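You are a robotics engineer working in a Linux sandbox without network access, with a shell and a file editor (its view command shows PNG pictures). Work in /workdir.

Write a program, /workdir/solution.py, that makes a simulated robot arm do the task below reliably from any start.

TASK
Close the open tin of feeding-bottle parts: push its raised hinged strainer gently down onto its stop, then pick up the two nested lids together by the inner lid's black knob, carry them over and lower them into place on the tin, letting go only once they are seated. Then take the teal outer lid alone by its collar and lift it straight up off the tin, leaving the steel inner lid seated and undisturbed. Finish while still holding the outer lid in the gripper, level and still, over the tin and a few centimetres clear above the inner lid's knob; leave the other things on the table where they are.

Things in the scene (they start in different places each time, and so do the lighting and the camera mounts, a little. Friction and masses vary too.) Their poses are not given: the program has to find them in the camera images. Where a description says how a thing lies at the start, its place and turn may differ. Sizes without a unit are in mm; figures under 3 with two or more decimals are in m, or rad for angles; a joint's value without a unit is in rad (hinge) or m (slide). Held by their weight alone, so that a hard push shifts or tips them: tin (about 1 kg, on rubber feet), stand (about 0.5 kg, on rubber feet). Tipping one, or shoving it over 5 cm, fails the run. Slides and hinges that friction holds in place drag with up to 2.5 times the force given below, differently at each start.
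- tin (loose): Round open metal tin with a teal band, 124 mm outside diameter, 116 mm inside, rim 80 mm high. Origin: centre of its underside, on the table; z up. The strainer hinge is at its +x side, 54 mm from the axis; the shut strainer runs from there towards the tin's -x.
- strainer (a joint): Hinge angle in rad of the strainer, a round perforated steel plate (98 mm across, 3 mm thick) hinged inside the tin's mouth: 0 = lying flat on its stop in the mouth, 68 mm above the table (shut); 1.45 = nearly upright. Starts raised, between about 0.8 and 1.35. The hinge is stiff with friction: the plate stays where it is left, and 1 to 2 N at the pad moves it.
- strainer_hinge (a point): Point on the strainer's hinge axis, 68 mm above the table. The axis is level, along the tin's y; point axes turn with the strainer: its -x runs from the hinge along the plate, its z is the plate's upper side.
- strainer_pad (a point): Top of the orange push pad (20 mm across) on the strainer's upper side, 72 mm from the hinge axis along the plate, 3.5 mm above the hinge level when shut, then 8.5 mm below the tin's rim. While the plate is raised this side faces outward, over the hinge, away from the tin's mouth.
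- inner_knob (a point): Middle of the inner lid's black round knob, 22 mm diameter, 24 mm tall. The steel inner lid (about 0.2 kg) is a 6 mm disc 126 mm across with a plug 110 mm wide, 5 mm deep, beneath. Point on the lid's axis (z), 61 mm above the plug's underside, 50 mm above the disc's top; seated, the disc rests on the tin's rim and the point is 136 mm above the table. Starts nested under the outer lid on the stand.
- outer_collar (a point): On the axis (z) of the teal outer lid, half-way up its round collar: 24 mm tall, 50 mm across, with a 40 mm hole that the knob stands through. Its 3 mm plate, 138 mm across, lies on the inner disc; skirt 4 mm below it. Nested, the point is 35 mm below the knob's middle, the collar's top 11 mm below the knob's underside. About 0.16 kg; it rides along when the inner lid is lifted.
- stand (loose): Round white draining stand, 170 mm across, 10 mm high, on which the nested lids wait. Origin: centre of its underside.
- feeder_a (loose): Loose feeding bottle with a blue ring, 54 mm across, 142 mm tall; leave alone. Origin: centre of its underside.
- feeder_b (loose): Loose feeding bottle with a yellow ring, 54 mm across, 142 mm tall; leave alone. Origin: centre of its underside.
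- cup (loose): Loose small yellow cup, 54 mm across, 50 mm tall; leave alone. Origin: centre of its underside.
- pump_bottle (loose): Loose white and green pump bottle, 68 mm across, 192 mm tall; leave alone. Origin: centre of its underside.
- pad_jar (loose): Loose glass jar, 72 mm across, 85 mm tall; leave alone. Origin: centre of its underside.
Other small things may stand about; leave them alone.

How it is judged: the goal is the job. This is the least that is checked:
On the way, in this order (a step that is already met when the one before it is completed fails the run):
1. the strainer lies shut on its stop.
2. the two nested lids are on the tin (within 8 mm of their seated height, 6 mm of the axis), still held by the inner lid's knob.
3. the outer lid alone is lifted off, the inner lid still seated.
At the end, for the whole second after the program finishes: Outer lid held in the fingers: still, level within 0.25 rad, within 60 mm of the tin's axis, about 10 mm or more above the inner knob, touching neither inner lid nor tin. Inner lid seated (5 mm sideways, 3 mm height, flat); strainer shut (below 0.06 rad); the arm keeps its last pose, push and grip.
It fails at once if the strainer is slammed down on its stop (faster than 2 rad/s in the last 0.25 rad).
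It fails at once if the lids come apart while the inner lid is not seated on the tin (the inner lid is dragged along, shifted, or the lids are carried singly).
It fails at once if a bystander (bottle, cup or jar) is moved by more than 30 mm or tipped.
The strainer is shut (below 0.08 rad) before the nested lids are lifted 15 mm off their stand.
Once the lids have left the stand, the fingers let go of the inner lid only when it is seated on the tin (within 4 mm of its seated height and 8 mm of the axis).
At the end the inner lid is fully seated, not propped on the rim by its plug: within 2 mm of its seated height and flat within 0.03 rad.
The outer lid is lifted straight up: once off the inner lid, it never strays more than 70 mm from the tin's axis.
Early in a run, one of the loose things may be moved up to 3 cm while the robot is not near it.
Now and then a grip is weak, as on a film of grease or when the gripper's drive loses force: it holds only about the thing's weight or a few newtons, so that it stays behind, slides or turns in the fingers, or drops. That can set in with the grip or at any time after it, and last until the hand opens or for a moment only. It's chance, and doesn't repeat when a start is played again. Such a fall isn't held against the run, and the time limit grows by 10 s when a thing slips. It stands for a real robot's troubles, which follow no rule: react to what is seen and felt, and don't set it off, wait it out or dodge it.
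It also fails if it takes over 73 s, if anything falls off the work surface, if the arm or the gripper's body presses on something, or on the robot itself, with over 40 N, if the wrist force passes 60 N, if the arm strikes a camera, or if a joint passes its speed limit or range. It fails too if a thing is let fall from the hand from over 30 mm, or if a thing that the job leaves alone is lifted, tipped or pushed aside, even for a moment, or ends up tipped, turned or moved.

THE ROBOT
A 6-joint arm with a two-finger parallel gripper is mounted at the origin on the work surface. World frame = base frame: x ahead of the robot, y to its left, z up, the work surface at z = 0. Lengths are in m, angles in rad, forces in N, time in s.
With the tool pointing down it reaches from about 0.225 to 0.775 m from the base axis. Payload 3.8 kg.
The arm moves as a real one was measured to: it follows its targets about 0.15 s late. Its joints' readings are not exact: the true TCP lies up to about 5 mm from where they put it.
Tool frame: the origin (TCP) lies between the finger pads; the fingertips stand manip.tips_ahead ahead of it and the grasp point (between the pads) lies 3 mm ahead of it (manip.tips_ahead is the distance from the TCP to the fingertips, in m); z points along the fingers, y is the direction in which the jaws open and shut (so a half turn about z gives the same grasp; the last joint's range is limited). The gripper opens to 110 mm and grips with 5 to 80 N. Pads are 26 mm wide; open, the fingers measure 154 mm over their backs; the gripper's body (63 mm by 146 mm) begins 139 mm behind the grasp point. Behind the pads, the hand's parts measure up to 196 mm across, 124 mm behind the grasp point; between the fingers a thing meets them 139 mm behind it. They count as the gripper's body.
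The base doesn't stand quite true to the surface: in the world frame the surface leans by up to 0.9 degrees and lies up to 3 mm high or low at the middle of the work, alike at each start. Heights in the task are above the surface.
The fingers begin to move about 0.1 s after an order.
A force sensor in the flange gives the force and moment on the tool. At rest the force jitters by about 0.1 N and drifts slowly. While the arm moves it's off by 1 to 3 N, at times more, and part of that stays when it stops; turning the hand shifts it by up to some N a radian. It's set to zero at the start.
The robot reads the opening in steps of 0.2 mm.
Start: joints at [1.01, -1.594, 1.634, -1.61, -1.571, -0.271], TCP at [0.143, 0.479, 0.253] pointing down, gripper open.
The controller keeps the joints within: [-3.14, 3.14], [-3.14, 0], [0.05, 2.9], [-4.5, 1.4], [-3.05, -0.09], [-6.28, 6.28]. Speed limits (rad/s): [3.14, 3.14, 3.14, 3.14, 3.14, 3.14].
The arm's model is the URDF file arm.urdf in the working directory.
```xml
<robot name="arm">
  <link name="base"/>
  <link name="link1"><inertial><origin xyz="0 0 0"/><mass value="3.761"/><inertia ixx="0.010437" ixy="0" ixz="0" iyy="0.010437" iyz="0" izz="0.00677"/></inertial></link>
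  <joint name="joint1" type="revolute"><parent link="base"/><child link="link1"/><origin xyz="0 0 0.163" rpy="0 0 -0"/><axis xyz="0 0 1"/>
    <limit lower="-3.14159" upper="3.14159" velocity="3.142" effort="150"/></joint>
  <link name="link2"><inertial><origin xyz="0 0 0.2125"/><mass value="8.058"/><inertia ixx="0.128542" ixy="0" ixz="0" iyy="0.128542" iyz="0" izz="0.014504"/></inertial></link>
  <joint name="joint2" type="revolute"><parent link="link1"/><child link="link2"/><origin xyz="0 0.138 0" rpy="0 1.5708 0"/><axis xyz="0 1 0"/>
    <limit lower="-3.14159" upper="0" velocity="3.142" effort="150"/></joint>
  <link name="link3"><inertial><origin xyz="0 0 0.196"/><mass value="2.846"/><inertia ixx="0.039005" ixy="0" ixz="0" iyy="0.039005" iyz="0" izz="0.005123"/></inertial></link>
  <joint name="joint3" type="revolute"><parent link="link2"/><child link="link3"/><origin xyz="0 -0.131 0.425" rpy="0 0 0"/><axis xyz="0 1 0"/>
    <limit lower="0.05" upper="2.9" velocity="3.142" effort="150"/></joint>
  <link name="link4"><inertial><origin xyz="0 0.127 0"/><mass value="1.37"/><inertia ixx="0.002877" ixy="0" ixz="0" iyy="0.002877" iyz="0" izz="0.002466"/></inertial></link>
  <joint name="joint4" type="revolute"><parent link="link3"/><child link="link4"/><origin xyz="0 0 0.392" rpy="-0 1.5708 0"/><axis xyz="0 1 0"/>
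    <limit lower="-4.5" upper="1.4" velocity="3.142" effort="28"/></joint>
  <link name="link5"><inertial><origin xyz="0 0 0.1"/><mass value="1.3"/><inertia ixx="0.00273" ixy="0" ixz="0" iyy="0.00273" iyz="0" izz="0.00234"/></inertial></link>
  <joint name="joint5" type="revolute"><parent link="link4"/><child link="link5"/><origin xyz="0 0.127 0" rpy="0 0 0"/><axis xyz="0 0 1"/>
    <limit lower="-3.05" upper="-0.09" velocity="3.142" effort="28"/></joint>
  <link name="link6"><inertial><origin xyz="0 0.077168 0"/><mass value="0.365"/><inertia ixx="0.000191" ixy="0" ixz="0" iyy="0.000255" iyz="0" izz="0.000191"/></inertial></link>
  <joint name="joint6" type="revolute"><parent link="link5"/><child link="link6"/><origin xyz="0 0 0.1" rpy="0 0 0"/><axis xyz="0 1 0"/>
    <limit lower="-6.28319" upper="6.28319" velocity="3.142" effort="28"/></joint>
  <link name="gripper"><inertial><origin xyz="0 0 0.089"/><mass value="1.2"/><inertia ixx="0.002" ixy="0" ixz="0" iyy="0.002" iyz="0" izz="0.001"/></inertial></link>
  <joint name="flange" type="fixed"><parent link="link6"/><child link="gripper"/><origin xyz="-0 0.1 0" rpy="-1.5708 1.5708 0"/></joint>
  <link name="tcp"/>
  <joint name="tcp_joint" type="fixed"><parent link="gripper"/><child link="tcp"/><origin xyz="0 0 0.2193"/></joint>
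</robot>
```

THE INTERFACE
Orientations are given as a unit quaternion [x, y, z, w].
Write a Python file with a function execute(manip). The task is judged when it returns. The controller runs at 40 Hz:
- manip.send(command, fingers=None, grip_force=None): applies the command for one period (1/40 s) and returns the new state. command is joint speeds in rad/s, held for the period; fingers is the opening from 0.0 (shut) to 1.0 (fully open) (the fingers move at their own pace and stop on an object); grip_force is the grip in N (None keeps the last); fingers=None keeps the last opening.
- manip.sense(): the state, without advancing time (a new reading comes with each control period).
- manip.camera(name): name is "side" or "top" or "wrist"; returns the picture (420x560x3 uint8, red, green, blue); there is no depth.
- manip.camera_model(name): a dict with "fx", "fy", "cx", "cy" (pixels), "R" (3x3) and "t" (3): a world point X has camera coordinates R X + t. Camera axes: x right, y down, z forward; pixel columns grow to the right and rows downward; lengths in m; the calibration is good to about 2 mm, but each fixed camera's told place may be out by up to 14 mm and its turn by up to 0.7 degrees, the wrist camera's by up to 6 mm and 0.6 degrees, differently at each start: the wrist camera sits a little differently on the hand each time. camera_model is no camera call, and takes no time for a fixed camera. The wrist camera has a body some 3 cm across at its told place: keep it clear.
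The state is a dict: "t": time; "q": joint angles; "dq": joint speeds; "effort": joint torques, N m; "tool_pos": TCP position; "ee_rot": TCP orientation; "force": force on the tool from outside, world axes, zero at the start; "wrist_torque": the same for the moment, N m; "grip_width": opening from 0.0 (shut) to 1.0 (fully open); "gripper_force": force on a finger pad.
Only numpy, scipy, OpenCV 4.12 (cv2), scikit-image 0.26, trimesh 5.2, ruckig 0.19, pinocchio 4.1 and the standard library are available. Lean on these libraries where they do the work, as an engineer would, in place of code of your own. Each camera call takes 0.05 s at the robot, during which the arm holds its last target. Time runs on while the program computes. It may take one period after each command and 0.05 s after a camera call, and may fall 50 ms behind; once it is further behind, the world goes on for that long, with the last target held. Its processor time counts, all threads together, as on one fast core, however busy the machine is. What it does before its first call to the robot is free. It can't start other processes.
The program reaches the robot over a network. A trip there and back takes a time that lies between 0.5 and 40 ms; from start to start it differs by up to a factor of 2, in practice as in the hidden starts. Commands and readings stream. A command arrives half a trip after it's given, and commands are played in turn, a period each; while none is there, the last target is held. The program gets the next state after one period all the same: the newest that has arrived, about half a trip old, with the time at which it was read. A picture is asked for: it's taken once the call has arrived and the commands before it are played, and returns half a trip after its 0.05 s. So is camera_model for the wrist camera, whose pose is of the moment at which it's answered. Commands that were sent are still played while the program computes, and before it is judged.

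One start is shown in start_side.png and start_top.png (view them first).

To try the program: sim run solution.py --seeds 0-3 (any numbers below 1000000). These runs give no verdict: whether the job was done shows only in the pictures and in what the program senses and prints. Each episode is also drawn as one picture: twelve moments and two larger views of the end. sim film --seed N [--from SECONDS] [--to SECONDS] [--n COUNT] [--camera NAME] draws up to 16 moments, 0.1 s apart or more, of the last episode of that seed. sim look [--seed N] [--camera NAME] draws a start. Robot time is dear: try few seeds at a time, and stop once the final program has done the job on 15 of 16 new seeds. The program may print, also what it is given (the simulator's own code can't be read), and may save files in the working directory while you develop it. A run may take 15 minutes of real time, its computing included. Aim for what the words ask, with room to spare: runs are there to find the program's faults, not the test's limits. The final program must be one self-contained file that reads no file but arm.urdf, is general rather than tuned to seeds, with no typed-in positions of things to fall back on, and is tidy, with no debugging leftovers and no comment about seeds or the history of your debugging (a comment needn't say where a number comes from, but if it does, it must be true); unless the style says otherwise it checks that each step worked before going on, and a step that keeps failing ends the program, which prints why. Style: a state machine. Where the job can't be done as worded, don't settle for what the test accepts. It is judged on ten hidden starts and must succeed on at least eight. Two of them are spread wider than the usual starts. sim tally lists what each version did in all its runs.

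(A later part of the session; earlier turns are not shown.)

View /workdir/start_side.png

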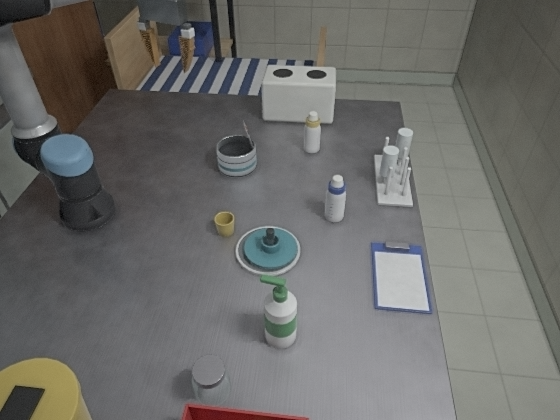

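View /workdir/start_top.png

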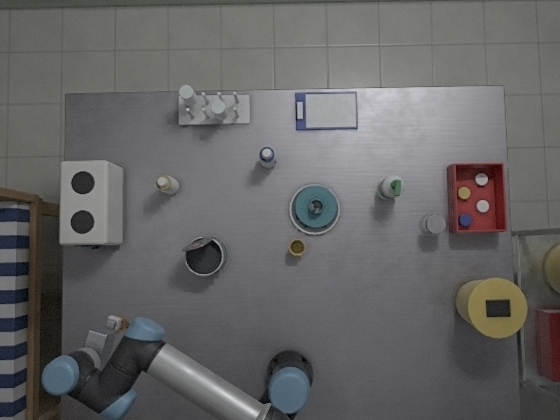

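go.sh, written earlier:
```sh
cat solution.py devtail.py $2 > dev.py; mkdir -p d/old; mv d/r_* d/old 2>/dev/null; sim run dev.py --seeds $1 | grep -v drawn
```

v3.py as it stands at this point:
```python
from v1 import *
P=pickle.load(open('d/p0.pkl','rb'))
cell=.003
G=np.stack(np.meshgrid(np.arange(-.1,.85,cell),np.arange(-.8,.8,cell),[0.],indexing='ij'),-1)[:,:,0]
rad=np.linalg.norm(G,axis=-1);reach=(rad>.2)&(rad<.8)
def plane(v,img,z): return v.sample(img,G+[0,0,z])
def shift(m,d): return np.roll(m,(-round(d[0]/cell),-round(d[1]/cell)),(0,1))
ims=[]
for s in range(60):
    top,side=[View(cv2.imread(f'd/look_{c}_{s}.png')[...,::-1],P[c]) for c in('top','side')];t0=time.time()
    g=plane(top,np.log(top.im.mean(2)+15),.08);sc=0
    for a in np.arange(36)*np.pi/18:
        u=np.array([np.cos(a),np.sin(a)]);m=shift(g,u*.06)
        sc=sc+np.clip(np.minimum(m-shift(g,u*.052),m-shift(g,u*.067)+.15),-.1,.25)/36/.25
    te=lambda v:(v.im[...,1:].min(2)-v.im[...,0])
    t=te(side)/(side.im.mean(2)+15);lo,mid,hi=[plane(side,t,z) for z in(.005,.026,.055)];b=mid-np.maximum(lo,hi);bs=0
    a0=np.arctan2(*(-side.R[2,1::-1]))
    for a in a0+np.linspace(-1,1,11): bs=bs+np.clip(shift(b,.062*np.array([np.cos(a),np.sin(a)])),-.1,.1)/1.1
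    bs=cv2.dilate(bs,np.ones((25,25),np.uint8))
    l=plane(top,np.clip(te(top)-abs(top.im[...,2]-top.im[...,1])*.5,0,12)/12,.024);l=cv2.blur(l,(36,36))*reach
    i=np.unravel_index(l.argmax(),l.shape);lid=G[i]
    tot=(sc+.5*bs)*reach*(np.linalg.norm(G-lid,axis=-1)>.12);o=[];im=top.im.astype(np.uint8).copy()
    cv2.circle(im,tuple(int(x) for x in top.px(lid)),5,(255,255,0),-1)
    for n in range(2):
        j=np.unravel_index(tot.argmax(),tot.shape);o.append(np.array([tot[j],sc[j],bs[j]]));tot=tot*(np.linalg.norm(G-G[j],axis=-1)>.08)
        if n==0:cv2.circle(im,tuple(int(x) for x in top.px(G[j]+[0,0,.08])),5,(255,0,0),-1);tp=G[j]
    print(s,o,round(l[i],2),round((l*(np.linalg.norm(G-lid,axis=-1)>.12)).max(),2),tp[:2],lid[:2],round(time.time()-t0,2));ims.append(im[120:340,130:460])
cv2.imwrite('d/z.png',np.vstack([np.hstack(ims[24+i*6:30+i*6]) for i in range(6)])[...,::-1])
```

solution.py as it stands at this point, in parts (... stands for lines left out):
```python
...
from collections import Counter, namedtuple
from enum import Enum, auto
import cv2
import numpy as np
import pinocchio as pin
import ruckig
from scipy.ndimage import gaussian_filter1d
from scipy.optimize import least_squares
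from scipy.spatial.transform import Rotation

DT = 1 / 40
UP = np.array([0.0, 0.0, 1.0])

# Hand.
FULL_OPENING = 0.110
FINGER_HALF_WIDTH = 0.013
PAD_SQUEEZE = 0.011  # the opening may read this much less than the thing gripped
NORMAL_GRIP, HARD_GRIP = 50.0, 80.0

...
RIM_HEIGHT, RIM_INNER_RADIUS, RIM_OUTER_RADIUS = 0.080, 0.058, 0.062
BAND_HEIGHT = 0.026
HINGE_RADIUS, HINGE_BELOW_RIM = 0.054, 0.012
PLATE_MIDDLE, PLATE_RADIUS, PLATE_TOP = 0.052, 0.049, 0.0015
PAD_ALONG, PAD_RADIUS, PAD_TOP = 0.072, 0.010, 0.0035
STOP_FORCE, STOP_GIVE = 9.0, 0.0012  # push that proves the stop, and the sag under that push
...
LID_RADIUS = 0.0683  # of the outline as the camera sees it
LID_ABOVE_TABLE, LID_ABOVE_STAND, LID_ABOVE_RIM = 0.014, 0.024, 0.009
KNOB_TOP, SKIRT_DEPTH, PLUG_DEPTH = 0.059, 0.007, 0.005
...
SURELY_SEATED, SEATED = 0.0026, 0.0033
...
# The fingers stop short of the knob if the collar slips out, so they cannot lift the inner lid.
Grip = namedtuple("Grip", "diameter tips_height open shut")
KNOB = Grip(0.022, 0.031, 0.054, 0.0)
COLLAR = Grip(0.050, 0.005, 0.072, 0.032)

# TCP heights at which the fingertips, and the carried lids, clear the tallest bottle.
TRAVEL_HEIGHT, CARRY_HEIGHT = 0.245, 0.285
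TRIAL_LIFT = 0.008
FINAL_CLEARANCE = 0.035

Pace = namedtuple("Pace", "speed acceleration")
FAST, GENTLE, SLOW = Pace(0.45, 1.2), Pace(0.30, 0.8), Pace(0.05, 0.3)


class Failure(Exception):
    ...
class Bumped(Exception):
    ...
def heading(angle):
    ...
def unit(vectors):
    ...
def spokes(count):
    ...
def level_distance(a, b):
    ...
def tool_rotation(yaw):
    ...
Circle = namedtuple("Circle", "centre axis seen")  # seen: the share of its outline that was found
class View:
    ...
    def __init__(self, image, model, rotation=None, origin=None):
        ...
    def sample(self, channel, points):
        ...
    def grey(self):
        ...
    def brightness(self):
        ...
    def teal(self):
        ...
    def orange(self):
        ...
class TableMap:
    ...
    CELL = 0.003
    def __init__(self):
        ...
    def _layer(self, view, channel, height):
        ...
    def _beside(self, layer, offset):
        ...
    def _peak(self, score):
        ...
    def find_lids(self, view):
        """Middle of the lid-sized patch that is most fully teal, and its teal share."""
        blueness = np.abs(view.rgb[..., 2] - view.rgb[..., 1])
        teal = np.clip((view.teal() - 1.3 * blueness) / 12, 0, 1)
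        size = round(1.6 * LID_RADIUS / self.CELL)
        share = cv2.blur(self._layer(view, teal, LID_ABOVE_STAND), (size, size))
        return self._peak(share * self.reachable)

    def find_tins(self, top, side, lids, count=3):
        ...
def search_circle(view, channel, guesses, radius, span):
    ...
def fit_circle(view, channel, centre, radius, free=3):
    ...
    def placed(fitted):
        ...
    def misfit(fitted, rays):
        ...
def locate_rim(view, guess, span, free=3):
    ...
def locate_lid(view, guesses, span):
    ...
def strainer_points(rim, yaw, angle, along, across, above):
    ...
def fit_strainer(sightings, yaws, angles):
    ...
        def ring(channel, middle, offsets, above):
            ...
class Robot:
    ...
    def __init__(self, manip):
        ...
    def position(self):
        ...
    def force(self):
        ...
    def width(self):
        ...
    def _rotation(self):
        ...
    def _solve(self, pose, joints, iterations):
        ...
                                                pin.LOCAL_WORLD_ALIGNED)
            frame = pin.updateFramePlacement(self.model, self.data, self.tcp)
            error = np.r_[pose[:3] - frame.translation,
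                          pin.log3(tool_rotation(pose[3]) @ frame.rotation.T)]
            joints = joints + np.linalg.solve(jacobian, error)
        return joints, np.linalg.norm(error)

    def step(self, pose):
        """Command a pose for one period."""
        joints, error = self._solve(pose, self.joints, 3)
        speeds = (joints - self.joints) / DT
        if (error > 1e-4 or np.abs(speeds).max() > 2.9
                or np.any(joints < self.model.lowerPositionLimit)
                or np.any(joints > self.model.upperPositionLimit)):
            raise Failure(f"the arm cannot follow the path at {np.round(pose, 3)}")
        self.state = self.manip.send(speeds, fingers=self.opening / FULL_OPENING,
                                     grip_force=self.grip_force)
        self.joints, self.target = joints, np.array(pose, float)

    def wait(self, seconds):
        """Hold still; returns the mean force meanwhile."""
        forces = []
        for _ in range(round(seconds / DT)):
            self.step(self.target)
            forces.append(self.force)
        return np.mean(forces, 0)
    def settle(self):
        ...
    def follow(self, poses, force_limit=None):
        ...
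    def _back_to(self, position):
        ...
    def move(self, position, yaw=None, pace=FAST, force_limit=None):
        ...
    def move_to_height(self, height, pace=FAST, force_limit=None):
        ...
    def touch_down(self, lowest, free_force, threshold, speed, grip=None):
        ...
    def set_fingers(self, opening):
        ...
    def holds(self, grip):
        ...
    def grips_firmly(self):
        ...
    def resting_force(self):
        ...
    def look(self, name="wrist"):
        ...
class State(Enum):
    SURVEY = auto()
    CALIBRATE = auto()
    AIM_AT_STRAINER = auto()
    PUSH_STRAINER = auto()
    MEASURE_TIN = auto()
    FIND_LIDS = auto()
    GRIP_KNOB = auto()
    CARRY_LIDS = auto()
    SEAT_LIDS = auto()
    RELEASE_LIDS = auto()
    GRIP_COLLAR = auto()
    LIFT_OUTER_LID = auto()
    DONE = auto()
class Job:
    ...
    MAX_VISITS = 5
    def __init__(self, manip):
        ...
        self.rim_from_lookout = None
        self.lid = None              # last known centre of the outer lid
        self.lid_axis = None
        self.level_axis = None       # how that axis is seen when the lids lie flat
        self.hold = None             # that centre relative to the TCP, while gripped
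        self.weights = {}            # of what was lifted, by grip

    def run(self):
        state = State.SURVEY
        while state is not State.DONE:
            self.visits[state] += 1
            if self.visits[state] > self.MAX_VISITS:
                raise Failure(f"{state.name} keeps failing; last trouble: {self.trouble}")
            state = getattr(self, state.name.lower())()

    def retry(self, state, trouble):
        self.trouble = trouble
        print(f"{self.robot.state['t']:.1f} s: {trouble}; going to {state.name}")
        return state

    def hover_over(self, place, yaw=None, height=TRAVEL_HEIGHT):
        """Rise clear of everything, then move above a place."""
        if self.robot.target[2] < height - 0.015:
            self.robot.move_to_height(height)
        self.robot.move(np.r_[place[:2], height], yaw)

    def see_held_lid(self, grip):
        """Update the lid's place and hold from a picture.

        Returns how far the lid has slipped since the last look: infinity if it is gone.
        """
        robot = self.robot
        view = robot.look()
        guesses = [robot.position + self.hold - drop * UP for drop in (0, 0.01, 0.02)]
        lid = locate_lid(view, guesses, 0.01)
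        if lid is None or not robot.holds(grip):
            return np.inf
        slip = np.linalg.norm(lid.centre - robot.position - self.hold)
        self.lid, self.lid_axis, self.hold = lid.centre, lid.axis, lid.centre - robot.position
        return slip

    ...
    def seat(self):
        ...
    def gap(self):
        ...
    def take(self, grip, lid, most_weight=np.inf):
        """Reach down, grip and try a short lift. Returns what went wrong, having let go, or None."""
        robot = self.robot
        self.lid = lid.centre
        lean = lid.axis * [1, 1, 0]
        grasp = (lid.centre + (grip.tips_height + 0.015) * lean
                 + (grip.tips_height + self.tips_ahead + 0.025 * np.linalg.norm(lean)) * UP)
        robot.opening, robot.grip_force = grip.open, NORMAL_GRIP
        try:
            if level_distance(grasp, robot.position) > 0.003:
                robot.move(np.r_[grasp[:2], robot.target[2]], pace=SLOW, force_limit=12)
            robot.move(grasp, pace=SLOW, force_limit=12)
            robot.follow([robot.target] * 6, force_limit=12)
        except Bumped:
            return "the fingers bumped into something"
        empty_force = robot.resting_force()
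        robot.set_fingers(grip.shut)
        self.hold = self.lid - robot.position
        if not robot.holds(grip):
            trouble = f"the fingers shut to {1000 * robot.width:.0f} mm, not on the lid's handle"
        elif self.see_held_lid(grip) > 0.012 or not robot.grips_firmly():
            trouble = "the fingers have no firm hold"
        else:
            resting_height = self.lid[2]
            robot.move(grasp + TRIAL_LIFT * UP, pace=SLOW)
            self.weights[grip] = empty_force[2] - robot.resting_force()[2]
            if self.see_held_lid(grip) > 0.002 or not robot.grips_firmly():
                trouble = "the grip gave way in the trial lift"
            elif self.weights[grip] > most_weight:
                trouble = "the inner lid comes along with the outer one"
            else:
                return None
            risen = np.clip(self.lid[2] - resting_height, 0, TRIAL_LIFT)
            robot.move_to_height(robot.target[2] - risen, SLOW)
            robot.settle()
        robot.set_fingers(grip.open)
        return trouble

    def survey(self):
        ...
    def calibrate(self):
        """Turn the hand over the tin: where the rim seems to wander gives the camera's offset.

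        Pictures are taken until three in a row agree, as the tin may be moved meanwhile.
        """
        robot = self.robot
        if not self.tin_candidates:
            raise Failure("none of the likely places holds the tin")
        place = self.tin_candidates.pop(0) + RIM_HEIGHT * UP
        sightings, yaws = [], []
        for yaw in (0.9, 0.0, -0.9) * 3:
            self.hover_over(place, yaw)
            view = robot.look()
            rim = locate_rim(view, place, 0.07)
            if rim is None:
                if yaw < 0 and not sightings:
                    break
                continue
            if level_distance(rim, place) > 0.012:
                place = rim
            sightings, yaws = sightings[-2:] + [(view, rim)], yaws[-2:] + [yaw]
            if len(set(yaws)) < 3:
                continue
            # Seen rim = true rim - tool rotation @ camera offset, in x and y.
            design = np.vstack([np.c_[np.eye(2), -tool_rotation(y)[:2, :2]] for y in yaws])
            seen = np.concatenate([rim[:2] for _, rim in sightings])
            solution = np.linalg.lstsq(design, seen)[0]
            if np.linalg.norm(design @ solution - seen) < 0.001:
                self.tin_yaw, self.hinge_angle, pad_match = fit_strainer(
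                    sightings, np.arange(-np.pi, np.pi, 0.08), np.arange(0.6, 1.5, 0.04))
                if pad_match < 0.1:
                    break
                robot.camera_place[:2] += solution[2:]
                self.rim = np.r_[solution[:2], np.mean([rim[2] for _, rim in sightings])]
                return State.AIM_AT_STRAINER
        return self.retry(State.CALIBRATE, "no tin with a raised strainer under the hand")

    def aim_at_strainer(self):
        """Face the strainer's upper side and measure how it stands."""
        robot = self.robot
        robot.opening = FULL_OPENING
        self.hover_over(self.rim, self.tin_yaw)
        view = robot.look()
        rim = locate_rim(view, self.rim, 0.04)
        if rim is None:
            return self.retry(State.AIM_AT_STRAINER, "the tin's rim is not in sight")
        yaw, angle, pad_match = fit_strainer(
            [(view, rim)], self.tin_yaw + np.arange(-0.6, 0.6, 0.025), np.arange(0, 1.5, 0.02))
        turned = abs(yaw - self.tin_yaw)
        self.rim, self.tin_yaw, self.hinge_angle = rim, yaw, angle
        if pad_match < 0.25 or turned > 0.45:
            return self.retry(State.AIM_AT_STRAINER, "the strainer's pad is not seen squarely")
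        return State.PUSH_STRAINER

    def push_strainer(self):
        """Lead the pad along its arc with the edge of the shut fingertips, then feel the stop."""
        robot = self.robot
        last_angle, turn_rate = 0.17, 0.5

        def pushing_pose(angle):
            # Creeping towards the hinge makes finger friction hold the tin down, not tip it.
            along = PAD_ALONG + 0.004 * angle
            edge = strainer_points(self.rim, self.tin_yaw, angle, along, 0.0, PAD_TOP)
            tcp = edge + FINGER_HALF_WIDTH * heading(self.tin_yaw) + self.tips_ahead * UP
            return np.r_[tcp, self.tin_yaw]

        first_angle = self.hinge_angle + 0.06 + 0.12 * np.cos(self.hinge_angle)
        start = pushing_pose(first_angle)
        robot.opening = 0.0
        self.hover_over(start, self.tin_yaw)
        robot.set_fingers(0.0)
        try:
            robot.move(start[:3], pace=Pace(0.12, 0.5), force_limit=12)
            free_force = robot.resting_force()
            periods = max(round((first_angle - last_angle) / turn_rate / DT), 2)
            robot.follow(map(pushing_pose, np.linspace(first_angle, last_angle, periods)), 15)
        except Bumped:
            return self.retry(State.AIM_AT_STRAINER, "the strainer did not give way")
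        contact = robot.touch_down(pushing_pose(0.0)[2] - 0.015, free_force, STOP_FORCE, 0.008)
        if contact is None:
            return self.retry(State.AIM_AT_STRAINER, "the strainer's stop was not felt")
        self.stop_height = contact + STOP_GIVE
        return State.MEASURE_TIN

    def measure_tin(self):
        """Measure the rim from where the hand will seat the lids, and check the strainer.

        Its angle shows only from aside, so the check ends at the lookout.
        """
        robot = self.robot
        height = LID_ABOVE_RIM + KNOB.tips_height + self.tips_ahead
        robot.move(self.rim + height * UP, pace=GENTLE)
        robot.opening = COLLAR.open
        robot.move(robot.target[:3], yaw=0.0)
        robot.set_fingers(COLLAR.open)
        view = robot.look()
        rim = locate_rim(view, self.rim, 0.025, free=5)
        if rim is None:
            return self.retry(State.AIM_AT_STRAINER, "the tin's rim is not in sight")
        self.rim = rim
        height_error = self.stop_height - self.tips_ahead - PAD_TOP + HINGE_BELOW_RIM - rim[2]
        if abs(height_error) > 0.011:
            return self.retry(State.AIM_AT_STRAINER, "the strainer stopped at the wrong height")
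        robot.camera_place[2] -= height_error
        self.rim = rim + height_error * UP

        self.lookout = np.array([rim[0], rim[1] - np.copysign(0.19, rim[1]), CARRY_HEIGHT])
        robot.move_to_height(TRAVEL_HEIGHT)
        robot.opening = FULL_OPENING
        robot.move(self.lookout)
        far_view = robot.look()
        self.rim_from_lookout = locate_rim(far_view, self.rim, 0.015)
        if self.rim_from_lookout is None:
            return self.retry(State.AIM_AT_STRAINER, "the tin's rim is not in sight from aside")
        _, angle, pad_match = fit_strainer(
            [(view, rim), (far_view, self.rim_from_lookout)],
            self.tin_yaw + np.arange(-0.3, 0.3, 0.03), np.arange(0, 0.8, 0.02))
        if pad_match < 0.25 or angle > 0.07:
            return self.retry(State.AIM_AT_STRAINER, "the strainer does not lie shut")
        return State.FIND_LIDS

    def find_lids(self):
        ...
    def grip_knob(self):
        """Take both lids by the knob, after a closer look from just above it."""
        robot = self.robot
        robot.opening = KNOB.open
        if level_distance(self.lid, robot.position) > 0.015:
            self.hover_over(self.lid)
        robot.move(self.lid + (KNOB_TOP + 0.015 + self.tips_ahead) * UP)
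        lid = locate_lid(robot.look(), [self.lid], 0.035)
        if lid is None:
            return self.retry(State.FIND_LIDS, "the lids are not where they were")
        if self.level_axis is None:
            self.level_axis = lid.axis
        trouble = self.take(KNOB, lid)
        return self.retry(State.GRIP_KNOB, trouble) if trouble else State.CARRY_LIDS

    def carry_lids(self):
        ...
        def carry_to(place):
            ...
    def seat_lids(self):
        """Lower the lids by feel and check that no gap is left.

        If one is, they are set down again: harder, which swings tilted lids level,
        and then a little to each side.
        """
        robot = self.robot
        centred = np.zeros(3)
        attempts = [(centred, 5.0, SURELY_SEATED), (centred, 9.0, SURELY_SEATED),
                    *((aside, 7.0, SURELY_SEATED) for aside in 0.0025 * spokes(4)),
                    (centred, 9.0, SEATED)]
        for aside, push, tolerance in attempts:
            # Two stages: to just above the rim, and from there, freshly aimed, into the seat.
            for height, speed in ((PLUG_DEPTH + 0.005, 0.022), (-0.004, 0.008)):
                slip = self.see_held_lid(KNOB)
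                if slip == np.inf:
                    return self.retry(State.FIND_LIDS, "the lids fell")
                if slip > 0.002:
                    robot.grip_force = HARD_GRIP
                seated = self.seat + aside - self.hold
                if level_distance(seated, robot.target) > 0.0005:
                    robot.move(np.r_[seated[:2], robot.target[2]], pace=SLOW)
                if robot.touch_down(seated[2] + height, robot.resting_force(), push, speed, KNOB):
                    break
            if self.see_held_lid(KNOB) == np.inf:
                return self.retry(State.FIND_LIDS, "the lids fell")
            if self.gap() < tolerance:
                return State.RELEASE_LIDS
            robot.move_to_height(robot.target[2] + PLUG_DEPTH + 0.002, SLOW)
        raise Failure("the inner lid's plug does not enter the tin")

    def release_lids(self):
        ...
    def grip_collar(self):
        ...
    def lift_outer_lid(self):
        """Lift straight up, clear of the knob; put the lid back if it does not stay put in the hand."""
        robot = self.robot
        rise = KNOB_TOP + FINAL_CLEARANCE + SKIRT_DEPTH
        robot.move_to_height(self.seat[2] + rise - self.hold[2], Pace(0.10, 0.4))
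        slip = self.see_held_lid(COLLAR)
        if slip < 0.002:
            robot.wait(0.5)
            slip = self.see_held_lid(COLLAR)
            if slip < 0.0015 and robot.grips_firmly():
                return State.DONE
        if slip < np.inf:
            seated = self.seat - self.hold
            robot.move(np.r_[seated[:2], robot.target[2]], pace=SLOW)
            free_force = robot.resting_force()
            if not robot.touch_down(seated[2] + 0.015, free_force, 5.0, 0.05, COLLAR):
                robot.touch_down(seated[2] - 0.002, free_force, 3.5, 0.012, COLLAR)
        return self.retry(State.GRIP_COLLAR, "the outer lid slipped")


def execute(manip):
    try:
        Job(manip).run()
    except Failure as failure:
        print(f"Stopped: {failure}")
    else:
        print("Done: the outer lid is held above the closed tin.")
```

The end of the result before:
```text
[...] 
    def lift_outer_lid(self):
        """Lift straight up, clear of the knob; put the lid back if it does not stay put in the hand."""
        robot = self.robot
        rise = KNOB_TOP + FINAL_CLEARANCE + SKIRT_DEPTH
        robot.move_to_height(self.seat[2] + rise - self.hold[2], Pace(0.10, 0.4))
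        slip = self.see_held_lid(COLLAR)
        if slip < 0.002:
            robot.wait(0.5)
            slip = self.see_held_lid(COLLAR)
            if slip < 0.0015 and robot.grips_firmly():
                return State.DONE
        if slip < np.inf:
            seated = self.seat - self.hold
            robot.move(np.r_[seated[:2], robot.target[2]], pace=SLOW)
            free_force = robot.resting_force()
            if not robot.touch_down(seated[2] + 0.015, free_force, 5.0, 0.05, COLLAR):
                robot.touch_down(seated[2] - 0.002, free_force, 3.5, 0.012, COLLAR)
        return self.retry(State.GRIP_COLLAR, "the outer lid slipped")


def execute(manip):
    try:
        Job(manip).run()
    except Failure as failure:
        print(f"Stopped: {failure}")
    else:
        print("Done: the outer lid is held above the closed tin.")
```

```bash
cd /workdir; python3 - <<'E'
s=open('solution.py').read()
def rep(a,b,n=1):
    global s
    assert s.count(a)==n,(a,s.count(a))
    s=s.replace(a,b)
def between(a,b,new):
    global s
    i=s.index(a);j=s.index(b,i);s=s[:i]+new+s[j:]
rep("TRIAL_LIFT = 0.008","TRIAL_LIFT = 0.005")
between("    def step(self, pose):","    def wait(",'''    def step(self, pose):
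        """Command a pose: in one period, or in more if the joints would be too fast."""
        joints, error = self._solve(pose, self.joints, 4)
        if (error > 1e-4 or np.any(joints < self.model.lowerPositionLimit)
                or np.any(joints > self.model.upperPositionLimit)):
            raise Failure(f"the arm cannot reach {np.round(pose[:3], 3)}")
        speeds = (joints - self.joints) / DT
        periods = 1 + int(np.abs(speeds).max() / MAX_JOINT_SPEED)
        for _ in range(periods):
            self.state = self.manip.send(speeds / periods, fingers=self.opening / FULL_OPENING,
                                         grip_force=self.grip_force)
        self.joints, self.target = joints, np.array(pose, float)

''')
rep("DT = 1 / 40\n","DT = 1 / 40\nMAX_JOINT_SPEED = 2.6\n")
between("    def hover_over(","    def see_held_lid",'''    def hover_over(self, place, yaw=None, opening=FULL_OPENING):
        """Rise clear of everything, then set the fingers and move above a place."""
        if self.robot.target[2] < TRAVEL_HEIGHT - 0.015:
            self.robot.move_to_height(TRAVEL_HEIGHT)
        self.robot.opening = opening
        self.robot.move(np.r_[place[:2], TRAVEL_HEIGHT], yaw)

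''')
rep("        robot.opening = FULL_OPENING\n        self.hover_over","        self.hover_over",2)
rep("        robot.opening = 0.0\n        self.hover_over(start, self.tin_yaw)","        self.hover_over(start, self.tin_yaw, opening=0.0)")
rep("""        robot.opening = KNOB.open
        if level_distance(self.lid, robot.position) > 0.015:
            self.hover_over(self.lid)
""","""        if level_distance(self.lid, robot.position) > 0.015:
            self.hover_over(self.lid, opening=KNOB.open)
        robot.opening = KNOB.open
""")
rep("""                if slip == np.inf:
                    return self.retry(State.FIND_LIDS, "the lids fell")""","""                if slip == np.inf:
                    return lost_sight()""")
rep("""== np.inf:
                return self.retry(State.FIND_LIDS, "the lids fell")""","""== np.inf:
                return lost_sight()""")
rep("""        centred = np.zeros(3)
""","""
        def lost_sight():
            if robot.holds(KNOB):
                return self.retry(State.SEAT_LIDS, "the held lids are not seen")
            return self.retry(State.FIND_LIDS, "the lids fell")

        centred = np.zeros(3)
""")
rep("        if slip < np.inf:\n","        if robot.holds(COLLAR):\n")
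rep("infinity if it is gone.","infinity if it is gone or unseen.")
rep("""        teal = np.clip((view.teal() - 1.3 * blueness) / 12, 0, 1)
""","""        teal = view.teal() - 1.3 * blueness
        colour_cast = max(np.median(teal[::4, ::4]), 0)
        teal = np.clip((teal - colour_cast) / 12, 0, 1)
""")
rep("""        Job(manip).run()
""","""        clearance = Job(manip).run()
""")
rep('''print("Done: the outer lid is held above the closed tin.")''','''print(f"Done: the outer lid is held {1000 * clearance:.0f} mm above the inner lid's knob.")''')
rep("""    def run(self):
""","""    def run(self):
        \"\"\"Do the job; returns the outer lid's final clearance above the knob.\"\"\"
""")
rep("""getattr(self, state.name.lower())()
""","""getattr(self, state.name.lower())()
        return (self.lid[2] - SKIRT_DEPTH) - (self.seat[2] + KNOB_TOP)
""")
rep('''"""Reach down, grip and try a short lift. Returns what went wrong, having let go, or None."""''','''"""Reach down along the lid's axis, grip and try a short lift.

        Returns None, or what went wrong, having put the lid back and let go.
        """''')
rep('''"""Lift straight up, clear of the knob; put the lid back if it does not stay put in the hand."""''','''"""Lift straight up, clear of the knob; put the lid back if it moves in the hand."""''')
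rep("Reach down along the lid's axis, grip","Reach down, allowing for the lid's lean, grip")
open('solution.py','w').write(s)
E
cat > v9.py <<'E'
from solution import *
import pickle
P=pickle.load(open('d/p0.pkl','rb'));T=TableMap();o=[]
for s in range(60):
    top,side=[View(cv2.imread(f'd/look_{c}_{s}.png')[...,::-1],P[c]) for c in('top','side')]
    l,sh=T.find_lids(top);t=T.find_tins(top,side,l)[0]
    keep=T.reachable;T.reachable=keep&(level_distance(T.points,l)>.15);s2=T.find_lids(top)[1];T.reachable=keep
    o.append((s,sh,s2,*l[:2],*t[:2]))
o=np.array(o);np.set_printoptions(precision=2,suppress=True);print(o.min(0),o.max(0));print(o[np.argsort(o[:,1]-o[:,2])[:5]])
E
python3 v9.py; awk 'length>100' solution.py; sim run solution.py --seeds 1000-1007
```

```text
[ 0.    0.88  0.02  0.36 -0.33  0.38 -0.39] [59.    0.95  0.65  0.66  0.33  0.65  0.33]
[[16.    0.94  0.65  0.4   0.23  0.49 -0.39]
 [47.    0.94  0.54  0.65  0.12  0.51 -0.33]
 [13.    0.92  0.46  0.57  0.3   0.53 -0.15]
 [12.    0.93  0.39  0.43 -0.16  0.55  0.27]
 [44.    0.94  0.29  0.58 -0.24  0.57  0.19]]
seed 1000: ran (36.69 s, 0.12 s of it while the program computed)
  peaks (forces smoothed over 0.04 s; joint_speed as a share of its limit): {'wrist_N': 12.54, 'joint_speed': 0.52}
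  printed:
    Done: the outer lid is held 34 mm above the inner lid's knob.
seed 1001: ran (38.63 s, 0.12 s of it while the program computed)
  peaks (forces smoothed over 0.04 s; joint_speed as a share of its limit): {'wrist_N': 10.99, 'joint_speed': 0.55}
  printed:
    Done: the outer lid is held 35 mm above the inner lid's knob.
seed 1002: ran (38.98 s, 0.12 s of it while the program computed)
  peaks (forces smoothed over 0.04 s; joint_speed as a share of its limit): {'wrist_N': 11.97, 'joint_speed': 0.54}
  printed:
    Done: the outer lid is held 35 mm above the inner lid's knob.
seed 1003: ran (38.02 s, 0.11 s of it while the program computed)
  peaks (forces smoothed over 0.04 s; joint_speed as a share of its limit): {'wrist_N': 13.23, 'joint_speed': 0.54}
  printed:
    Done: the outer lid is held 35 mm above the inner lid's knob.
seed 1004: ran (37.73 s, 0.09 s of it while the program computed)
  peaks (forces smoothed over 0.04 s; joint_speed as a share of its limit): {'wrist_N': 13.31, 'joint_speed': 0.52}
  printed:
    Done: the outer lid is held 34 mm above the inner lid's knob.
seed 1005: ran (43.9 s, 0.12 s of it while the program computed)
  peaks (forces smoothed over 0.04 s; joint_speed as a share of its limit): {'wrist_N': 12.88, 'joint_speed': 0.54}
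  printed:
    24.4 s: the grip gave way in the trial lift; going to GRIP_KNOB
    Done: the outer lid is held 35 mm above the inner lid's knob.
seed 1006: ran (36.03 s, 0.08 s of it while the program computed)
  peaks (forces smoothed over 0.04 s; joint_speed as a share of its limit): {'wrist_N': 12.07, 'joint_speed': 0.55}
  printed:
    Done: the outer lid is held 35 mm above the inner lid's knob.
seed 1007: ran (36.99 s, 0.13 s of it while the program computed)
  peaks (forces smoothed over 0.04 s; joint_speed as a share of its limit): {'wrist_N': 11.76, 'joint_speed': 0.54}
  printed:
    Done: the outer lid is held 35 mm above the inner lid's knob.
seed 1000 drawn, picture: /workdir/pics/film_46_1000.png
seed 1001 drawn, picture: /workdir/pics/film_46_1001.png
seed 1002 drawn, picture: /workdir/pics/film_46_1002.png
seed 1003 drawn, picture: /workdir/pics/film_46_1003.png
seed 1004 drawn, picture: /workdir/pics/film_46_1004.png
seed 1005 drawn, picture: /workdir/pics/film_46_1005.png
seed 1006 drawn, picture: /workdir/pics/film_46_1006.png
seed 1007 drawn, picture: /workdir/pics/film_46_1007.png
8 run
```

```bash
cd /workdir; sim run solution.py --seeds 1008-1015 | grep -v drawn; cat > sheet.py <<'E'
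import cv2,glob,numpy as np,sys
def sheet(seeds,out):
    R=[]
    for s in seeds:
        im=cv2.imread(sorted(glob.glob(f'pics/film_*_{s}.png'))[-1])
        a=cv2.resize(im[:225,:300],(480,360));b=cv2.resize(im[450:675,900:],(480,360));w=cv2.resize(im[675:,:600],(480,360))
        d=cv2.addWeighted(a,.5,b,.5,0);cv2.putText(d,str(s),(5,350),0,.8,(0,255,255),2);R.append(np.hstack([d,w]))
    cv2.imwrite(out,np.vstack([np.hstack(R[i:i+2]) for i in range(0,len(R),2)]))
sheet(range(1000,1008),'d/z.png');sheet(range(1008,1016),'d/z2.png')
E
python3 sheet.py
```

View /workdir/d/z.png

View /workdir/d/z2.png

```text
seed 1008: ran (40.31 s, 0.14 s of it while the program computed)
  peaks (forces smoothed over 0.04 s; joint_speed as a share of its limit): {'wrist_N': 12.37, 'joint_speed': 0.54}
  printed:
    Done: the outer lid is held 35 mm above the inner lid's knob.
seed 1009: ran (36.42 s, 0.14 s of it while the program computed)
  peaks (forces smoothed over 0.04 s; joint_speed as a share of its limit): {'wrist_N': 12.52, 'joint_speed': 0.52}
  printed:
    Done: the outer lid is held 34 mm above the inner lid's knob.
seed 1010: ran (40.42 s, 0.18 s of it while the program computed)
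  peaks (forces smoothed over 0.04 s; joint_speed as a share of its limit): {'wrist_N': 12.09, 'joint_speed': 0.54}
  printed:
    Done: the outer lid is held 35 mm above the inner lid's knob.
seed 1011: ran (37.3 s, 0.13 s of it while the program computed)
  peaks (forces smoothed over 0.04 s; joint_speed as a share of its limit): {'wrist_N': 11.5, 'joint_speed': 0.57}
  printed:
    Done: the outer lid is held 35 mm above the inner lid's knob.
seed 1012: ran (39.65 s, 0.09 s of it while the program computed)
  peaks (forces smoothed over 0.04 s; joint_speed as a share of its limit): {'wrist_N': 11.3, 'joint_speed': 0.54}
  printed:
    Done: the outer lid is held 35 mm above the inner lid's knob.
seed 1013: ran (38.2 s, 0.12 s of it while the program computed)
  peaks (forces smoothed over 0.04 s; joint_speed as a share of its limit): {'wrist_N': 11.9, 'joint_speed': 0.53}
  printed:
    Done: the outer lid is held 35 mm above the inner lid's knob.
seed 1014: ran (39.89 s, 0.12 s of it while the program computed)
  peaks (forces smoothed over 0.04 s; joint_speed as a share of its limit): {'wrist_N': 11.49, 'joint_speed': 0.54}
  printed:
    Done: the outer lid is held 35 mm above the inner lid's knob.
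seed 1015: ran (38.98 s, 0.17 s of it while the program computed)
  peaks (forces smoothed over 0.04 s; joint_speed as a share of its limit): {'wrist_N': 13.0, 'joint_speed': 0.53}
  printed:
    Done: the outer lid is held 35 mm above the inner lid's knob.
8 run
```

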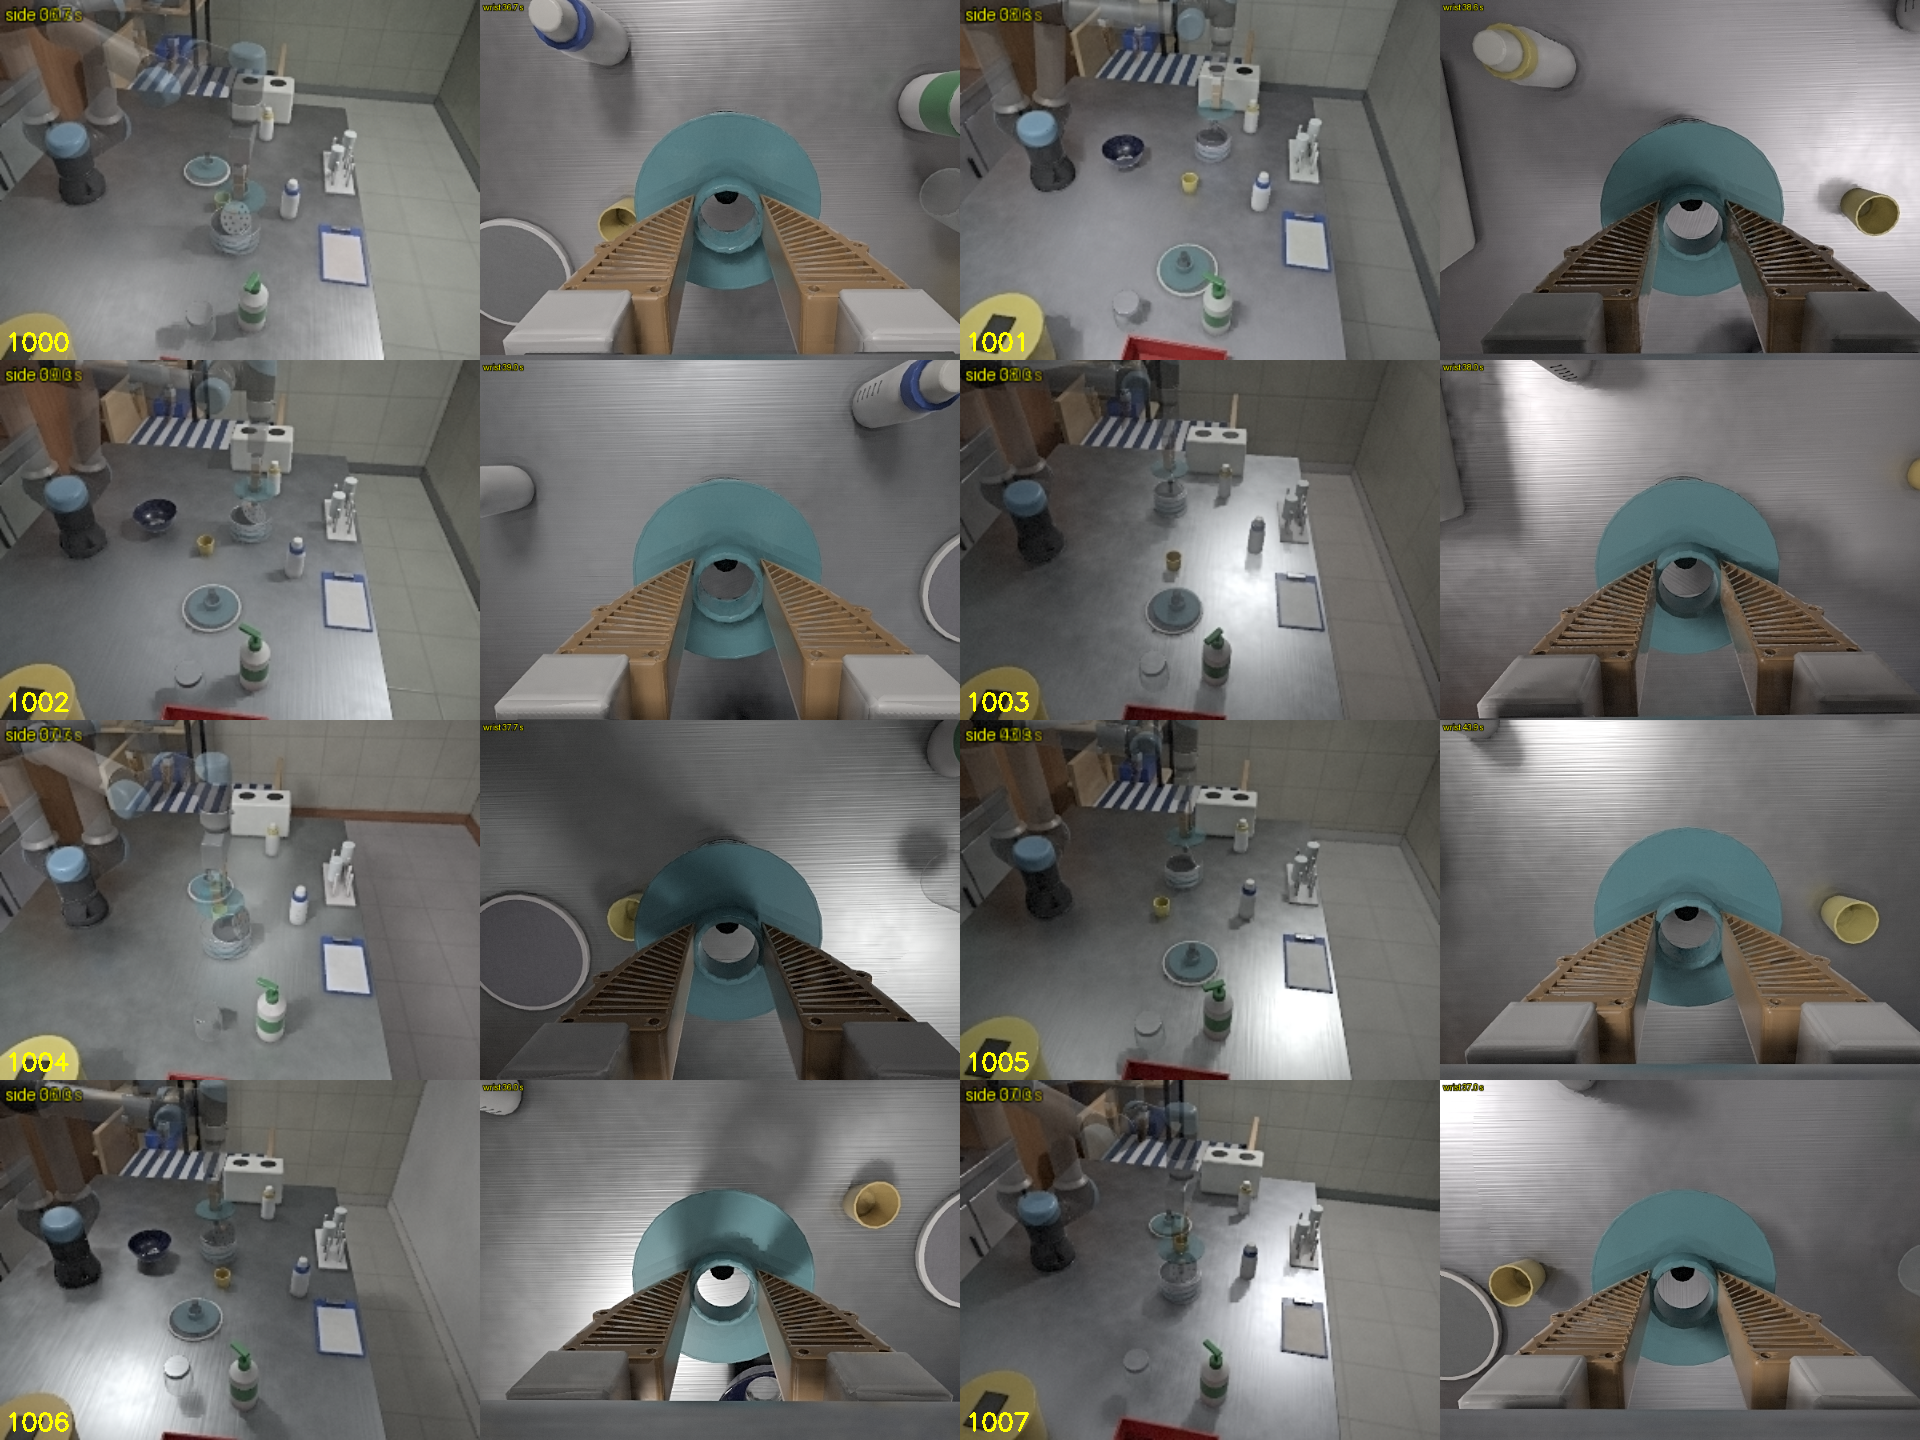

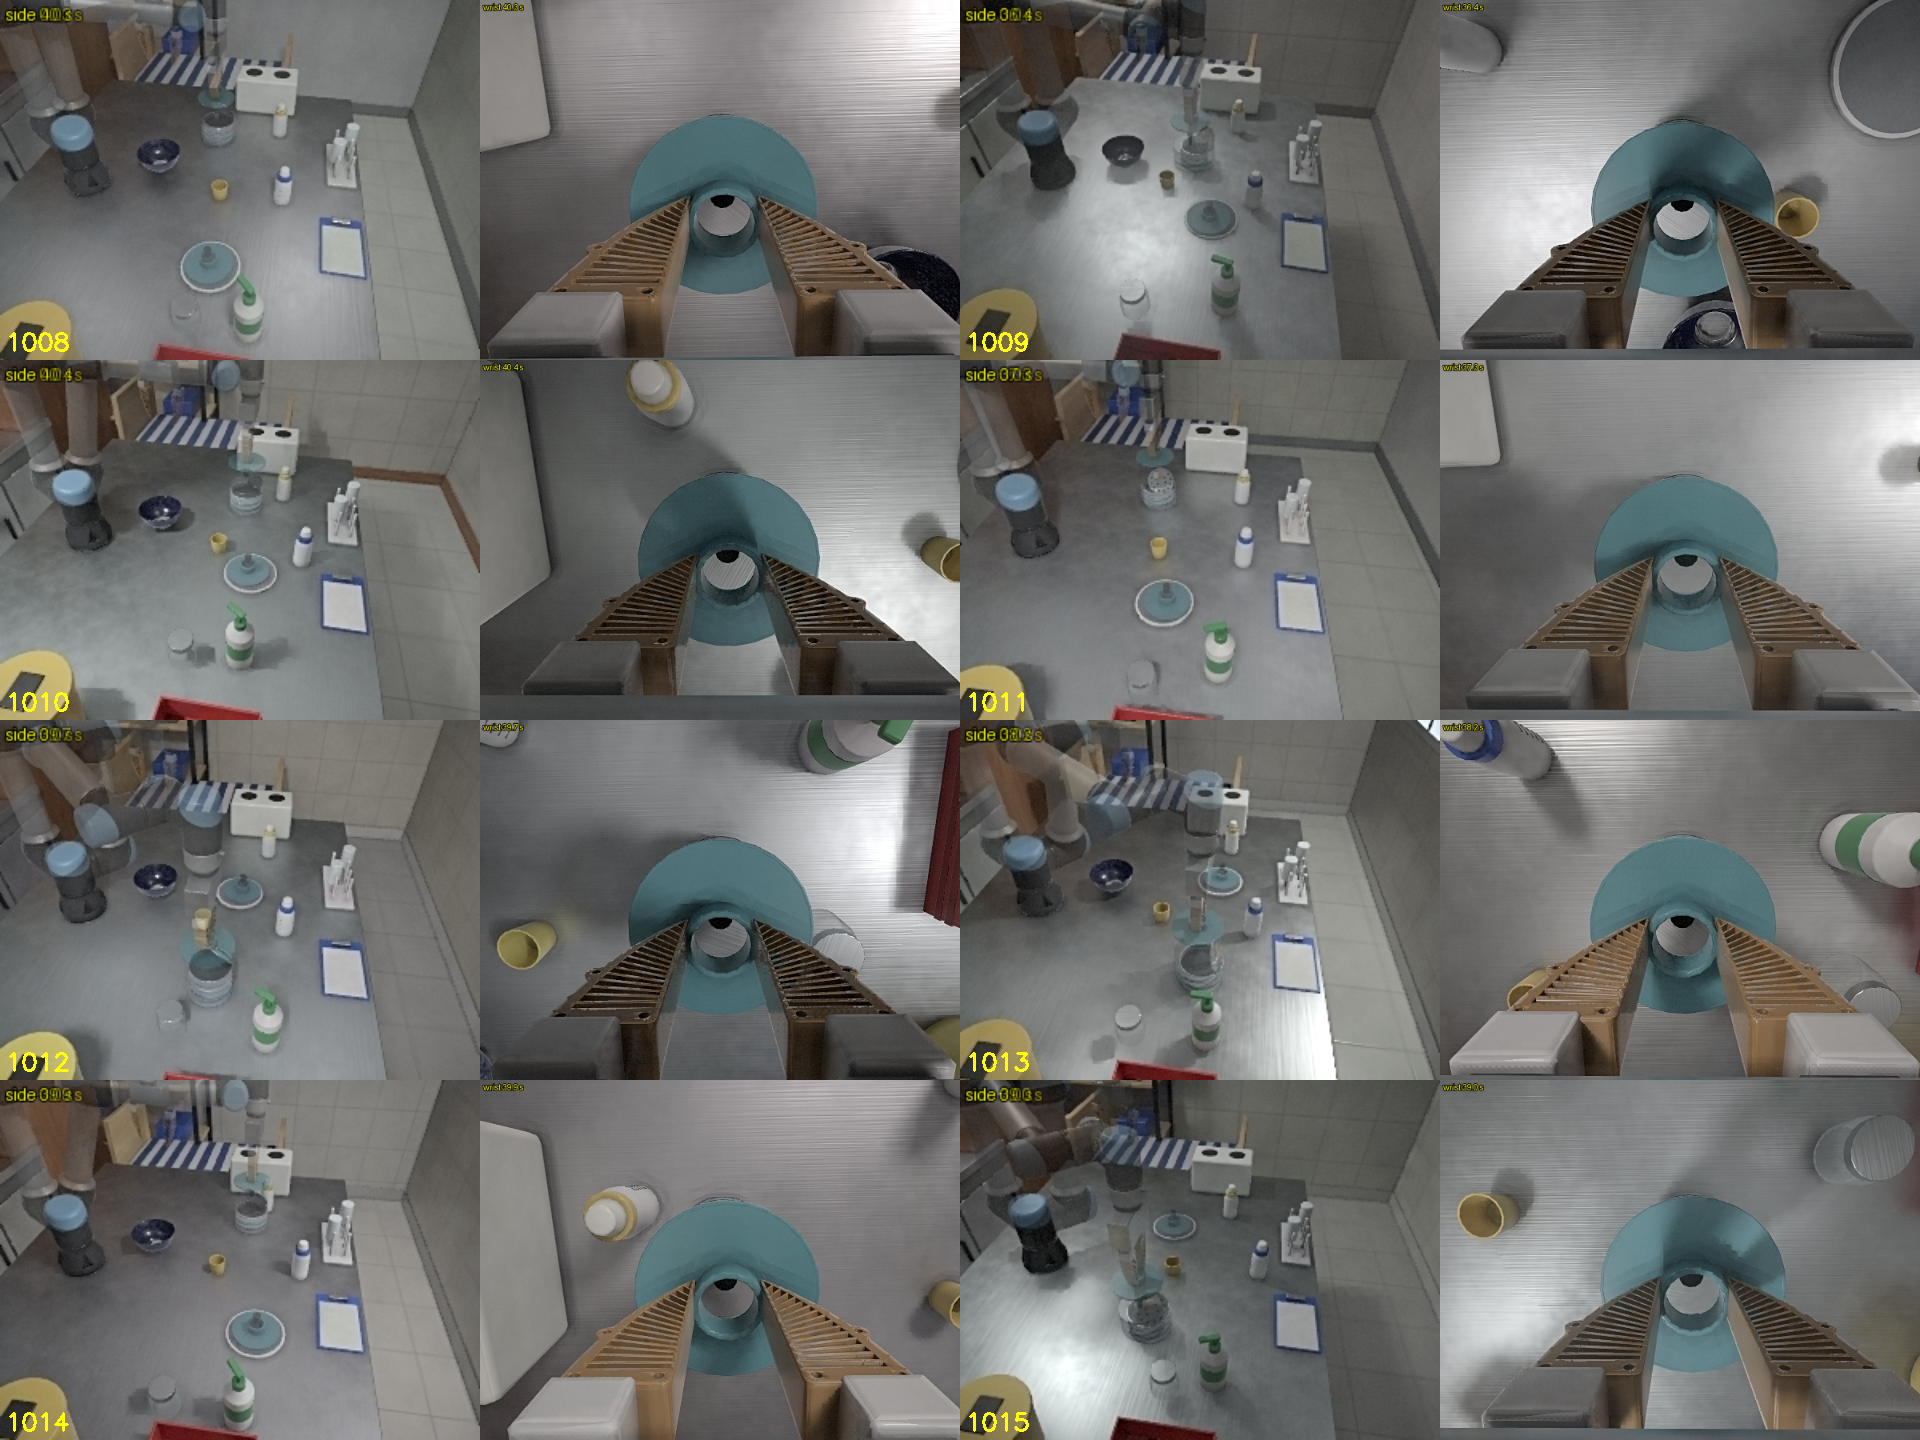

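```bash
cd /workdir; sim tally | tail -40; sed -n 1,62p solution.py; grep -nE 'seed|debug|pickle|open\(' solution.py; wc -l solution.py; rm -f dev.py probe0.py probe1.py inj*.py v[0-9].py a1.py t_coarse.py show.py summ.py sheet.py go.sh devtail.py; rm -rf __pycache__; ls
```

```text
versions 1-5: 20 runs
version 6, dev.py: 3 runs, on seeds 0-2; peak wrist force 13 N, highest fall 170 mm, largest shift of a thing to be left alone 42 mm
version 7, dev.py: 1 runs, on seeds 3; peak wrist force 12 N, highest fall 0 mm, largest shift of a thing to be left alone 0 mm
version 8, dev.py: 1 runs, on seeds 11; peak wrist force 12 N, highest fall 11 mm, largest shift of a thing to be left alone 0 mm
version 9, dev.py: 1 runs, on seeds 6; peak wrist force 12 N, highest fall 2 mm, largest shift of a thing to be left alone 0 mm
version 10, dev.py: 1 runs, on seeds 3; peak wrist force 16 N, highest fall 1 mm, largest shift of a thing to be left alone 0 mm
version 11, dev.py: 1 runs, on seeds 12; peak wrist force 13 N, highest fall 2 mm, largest shift of a thing to be left alone 0 mm
version 12, dev.py: 1 runs, on seeds 3; peak wrist force 12 N, highest fall 2 mm, largest shift of a thing to be left alone 0 mm
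version 13, dev.py: 1 runs, on seeds 11; peak wrist force 11 N, highest fall 11 mm, largest shift of a thing to be left alone 0 mm
version 14, dev.py: 1 runs, on seeds 11; peak wrist force 12 N, highest fall 11 mm, largest shift of a thing to be left alone 0 mm
version 15, dev.py: 6 runs, on seeds 20-25; peak wrist force 13 N, highest fall 2 mm, largest shift of a thing to be left alone 0 mm
version 16, dev.py: 1 runs, on seeds 11; peak wrist force 11 N, highest fall 12 mm, largest shift of a thing to be left alone 0 mm
version 17, solution.py as it stands: 16 runs, on seeds 1000-1015; peak wrist force 13 N, highest fall 2 mm, largest shift of a thing to be left alone 0 mm
"""Shut the tin's strainer, seat the nested lids on the tin, then lift the outer lid off.

The fixed cameras give rough places. Everything exact is measured with the wrist camera,
whose mount is calibrated on the way: sideways by turning the hand over the tin, in height
by touching the shut strainer. The hand always points down, so a pose is (x, y, z, yaw),
where yaw is the direction from the TCP to the wrist camera.
"""
from collections import Counter, namedtuple
from enum import Enum, auto

import cv2
import numpy as np
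import pinocchio as pin
import ruckig
from scipy.ndimage import gaussian_filter1d
from scipy.optimize import least_squares
from scipy.spatial.transform import Rotation

DT = 1 / 40
MAX_JOINT_SPEED = 2.6
UP = np.array([0.0, 0.0, 1.0])

# Hand.
FULL_OPENING = 0.110
FINGER_HALF_WIDTH = 0.013
PAD_SQUEEZE = 0.011  # the opening may read this much less than the thing gripped
NORMAL_GRIP, HARD_GRIP = 50.0, 80.0

# Tin and strainer.
RIM_HEIGHT, RIM_INNER_RADIUS, RIM_OUTER_RADIUS = 0.080, 0.058, 0.062
BAND_HEIGHT = 0.026
HINGE_RADIUS, HINGE_BELOW_RIM = 0.054, 0.012
PLATE_MIDDLE, PLATE_RADIUS, PLATE_TOP = 0.052, 0.049, 0.0015
PAD_ALONG, PAD_RADIUS, PAD_TOP = 0.072, 0.010, 0.0035
STOP_FORCE, STOP_GIVE = 9.0, 0.0012  # push that proves the stop, and the sag under that push

# Lids. Their place is the centre of the outer lid's top face; heights count from there.
LID_RADIUS = 0.0683  # of the outline as the camera sees it
LID_ABOVE_TABLE, LID_ABOVE_STAND, LID_ABOVE_RIM = 0.014, 0.024, 0.009
KNOB_TOP, SKIRT_DEPTH, PLUG_DEPTH = 0.059, 0.007, 0.005
# Gap under the lids that still counts as seated; propped on the plug they gape PLUG_DEPTH or more.
SURELY_SEATED, SEATED = 0.0026, 0.0033

# A grip's diameter, fingertip height, and the openings ordered before and while gripping.
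# The fingers stop short of the knob if the collar slips out, so they cannot lift the inner lid.
Grip = namedtuple("Grip", "diameter tips_height open shut")
KNOB = Grip(0.022, 0.031, 0.054, 0.0)
COLLAR = Grip(0.050, 0.005, 0.072, 0.032)

# TCP heights at which the fingertips, and the carried lids, clear the tallest bottle.
TRAVEL_HEIGHT, CARRY_HEIGHT = 0.245, 0.285
TRIAL_LIFT = 0.005
FINAL_CLEARANCE = 0.035

Pace = namedtuple("Pace", "speed acceleration")
FAST, GENTLE, SLOW = Pace(0.45, 1.2), Pace(0.30, 0.8), Pace(0.05, 0.3)


class Failure(Exception):
    """The job cannot go on; the message says why."""


836 solution.py
arm.urdf
d
pics
solution.py
start_side.png
start_top.png
```

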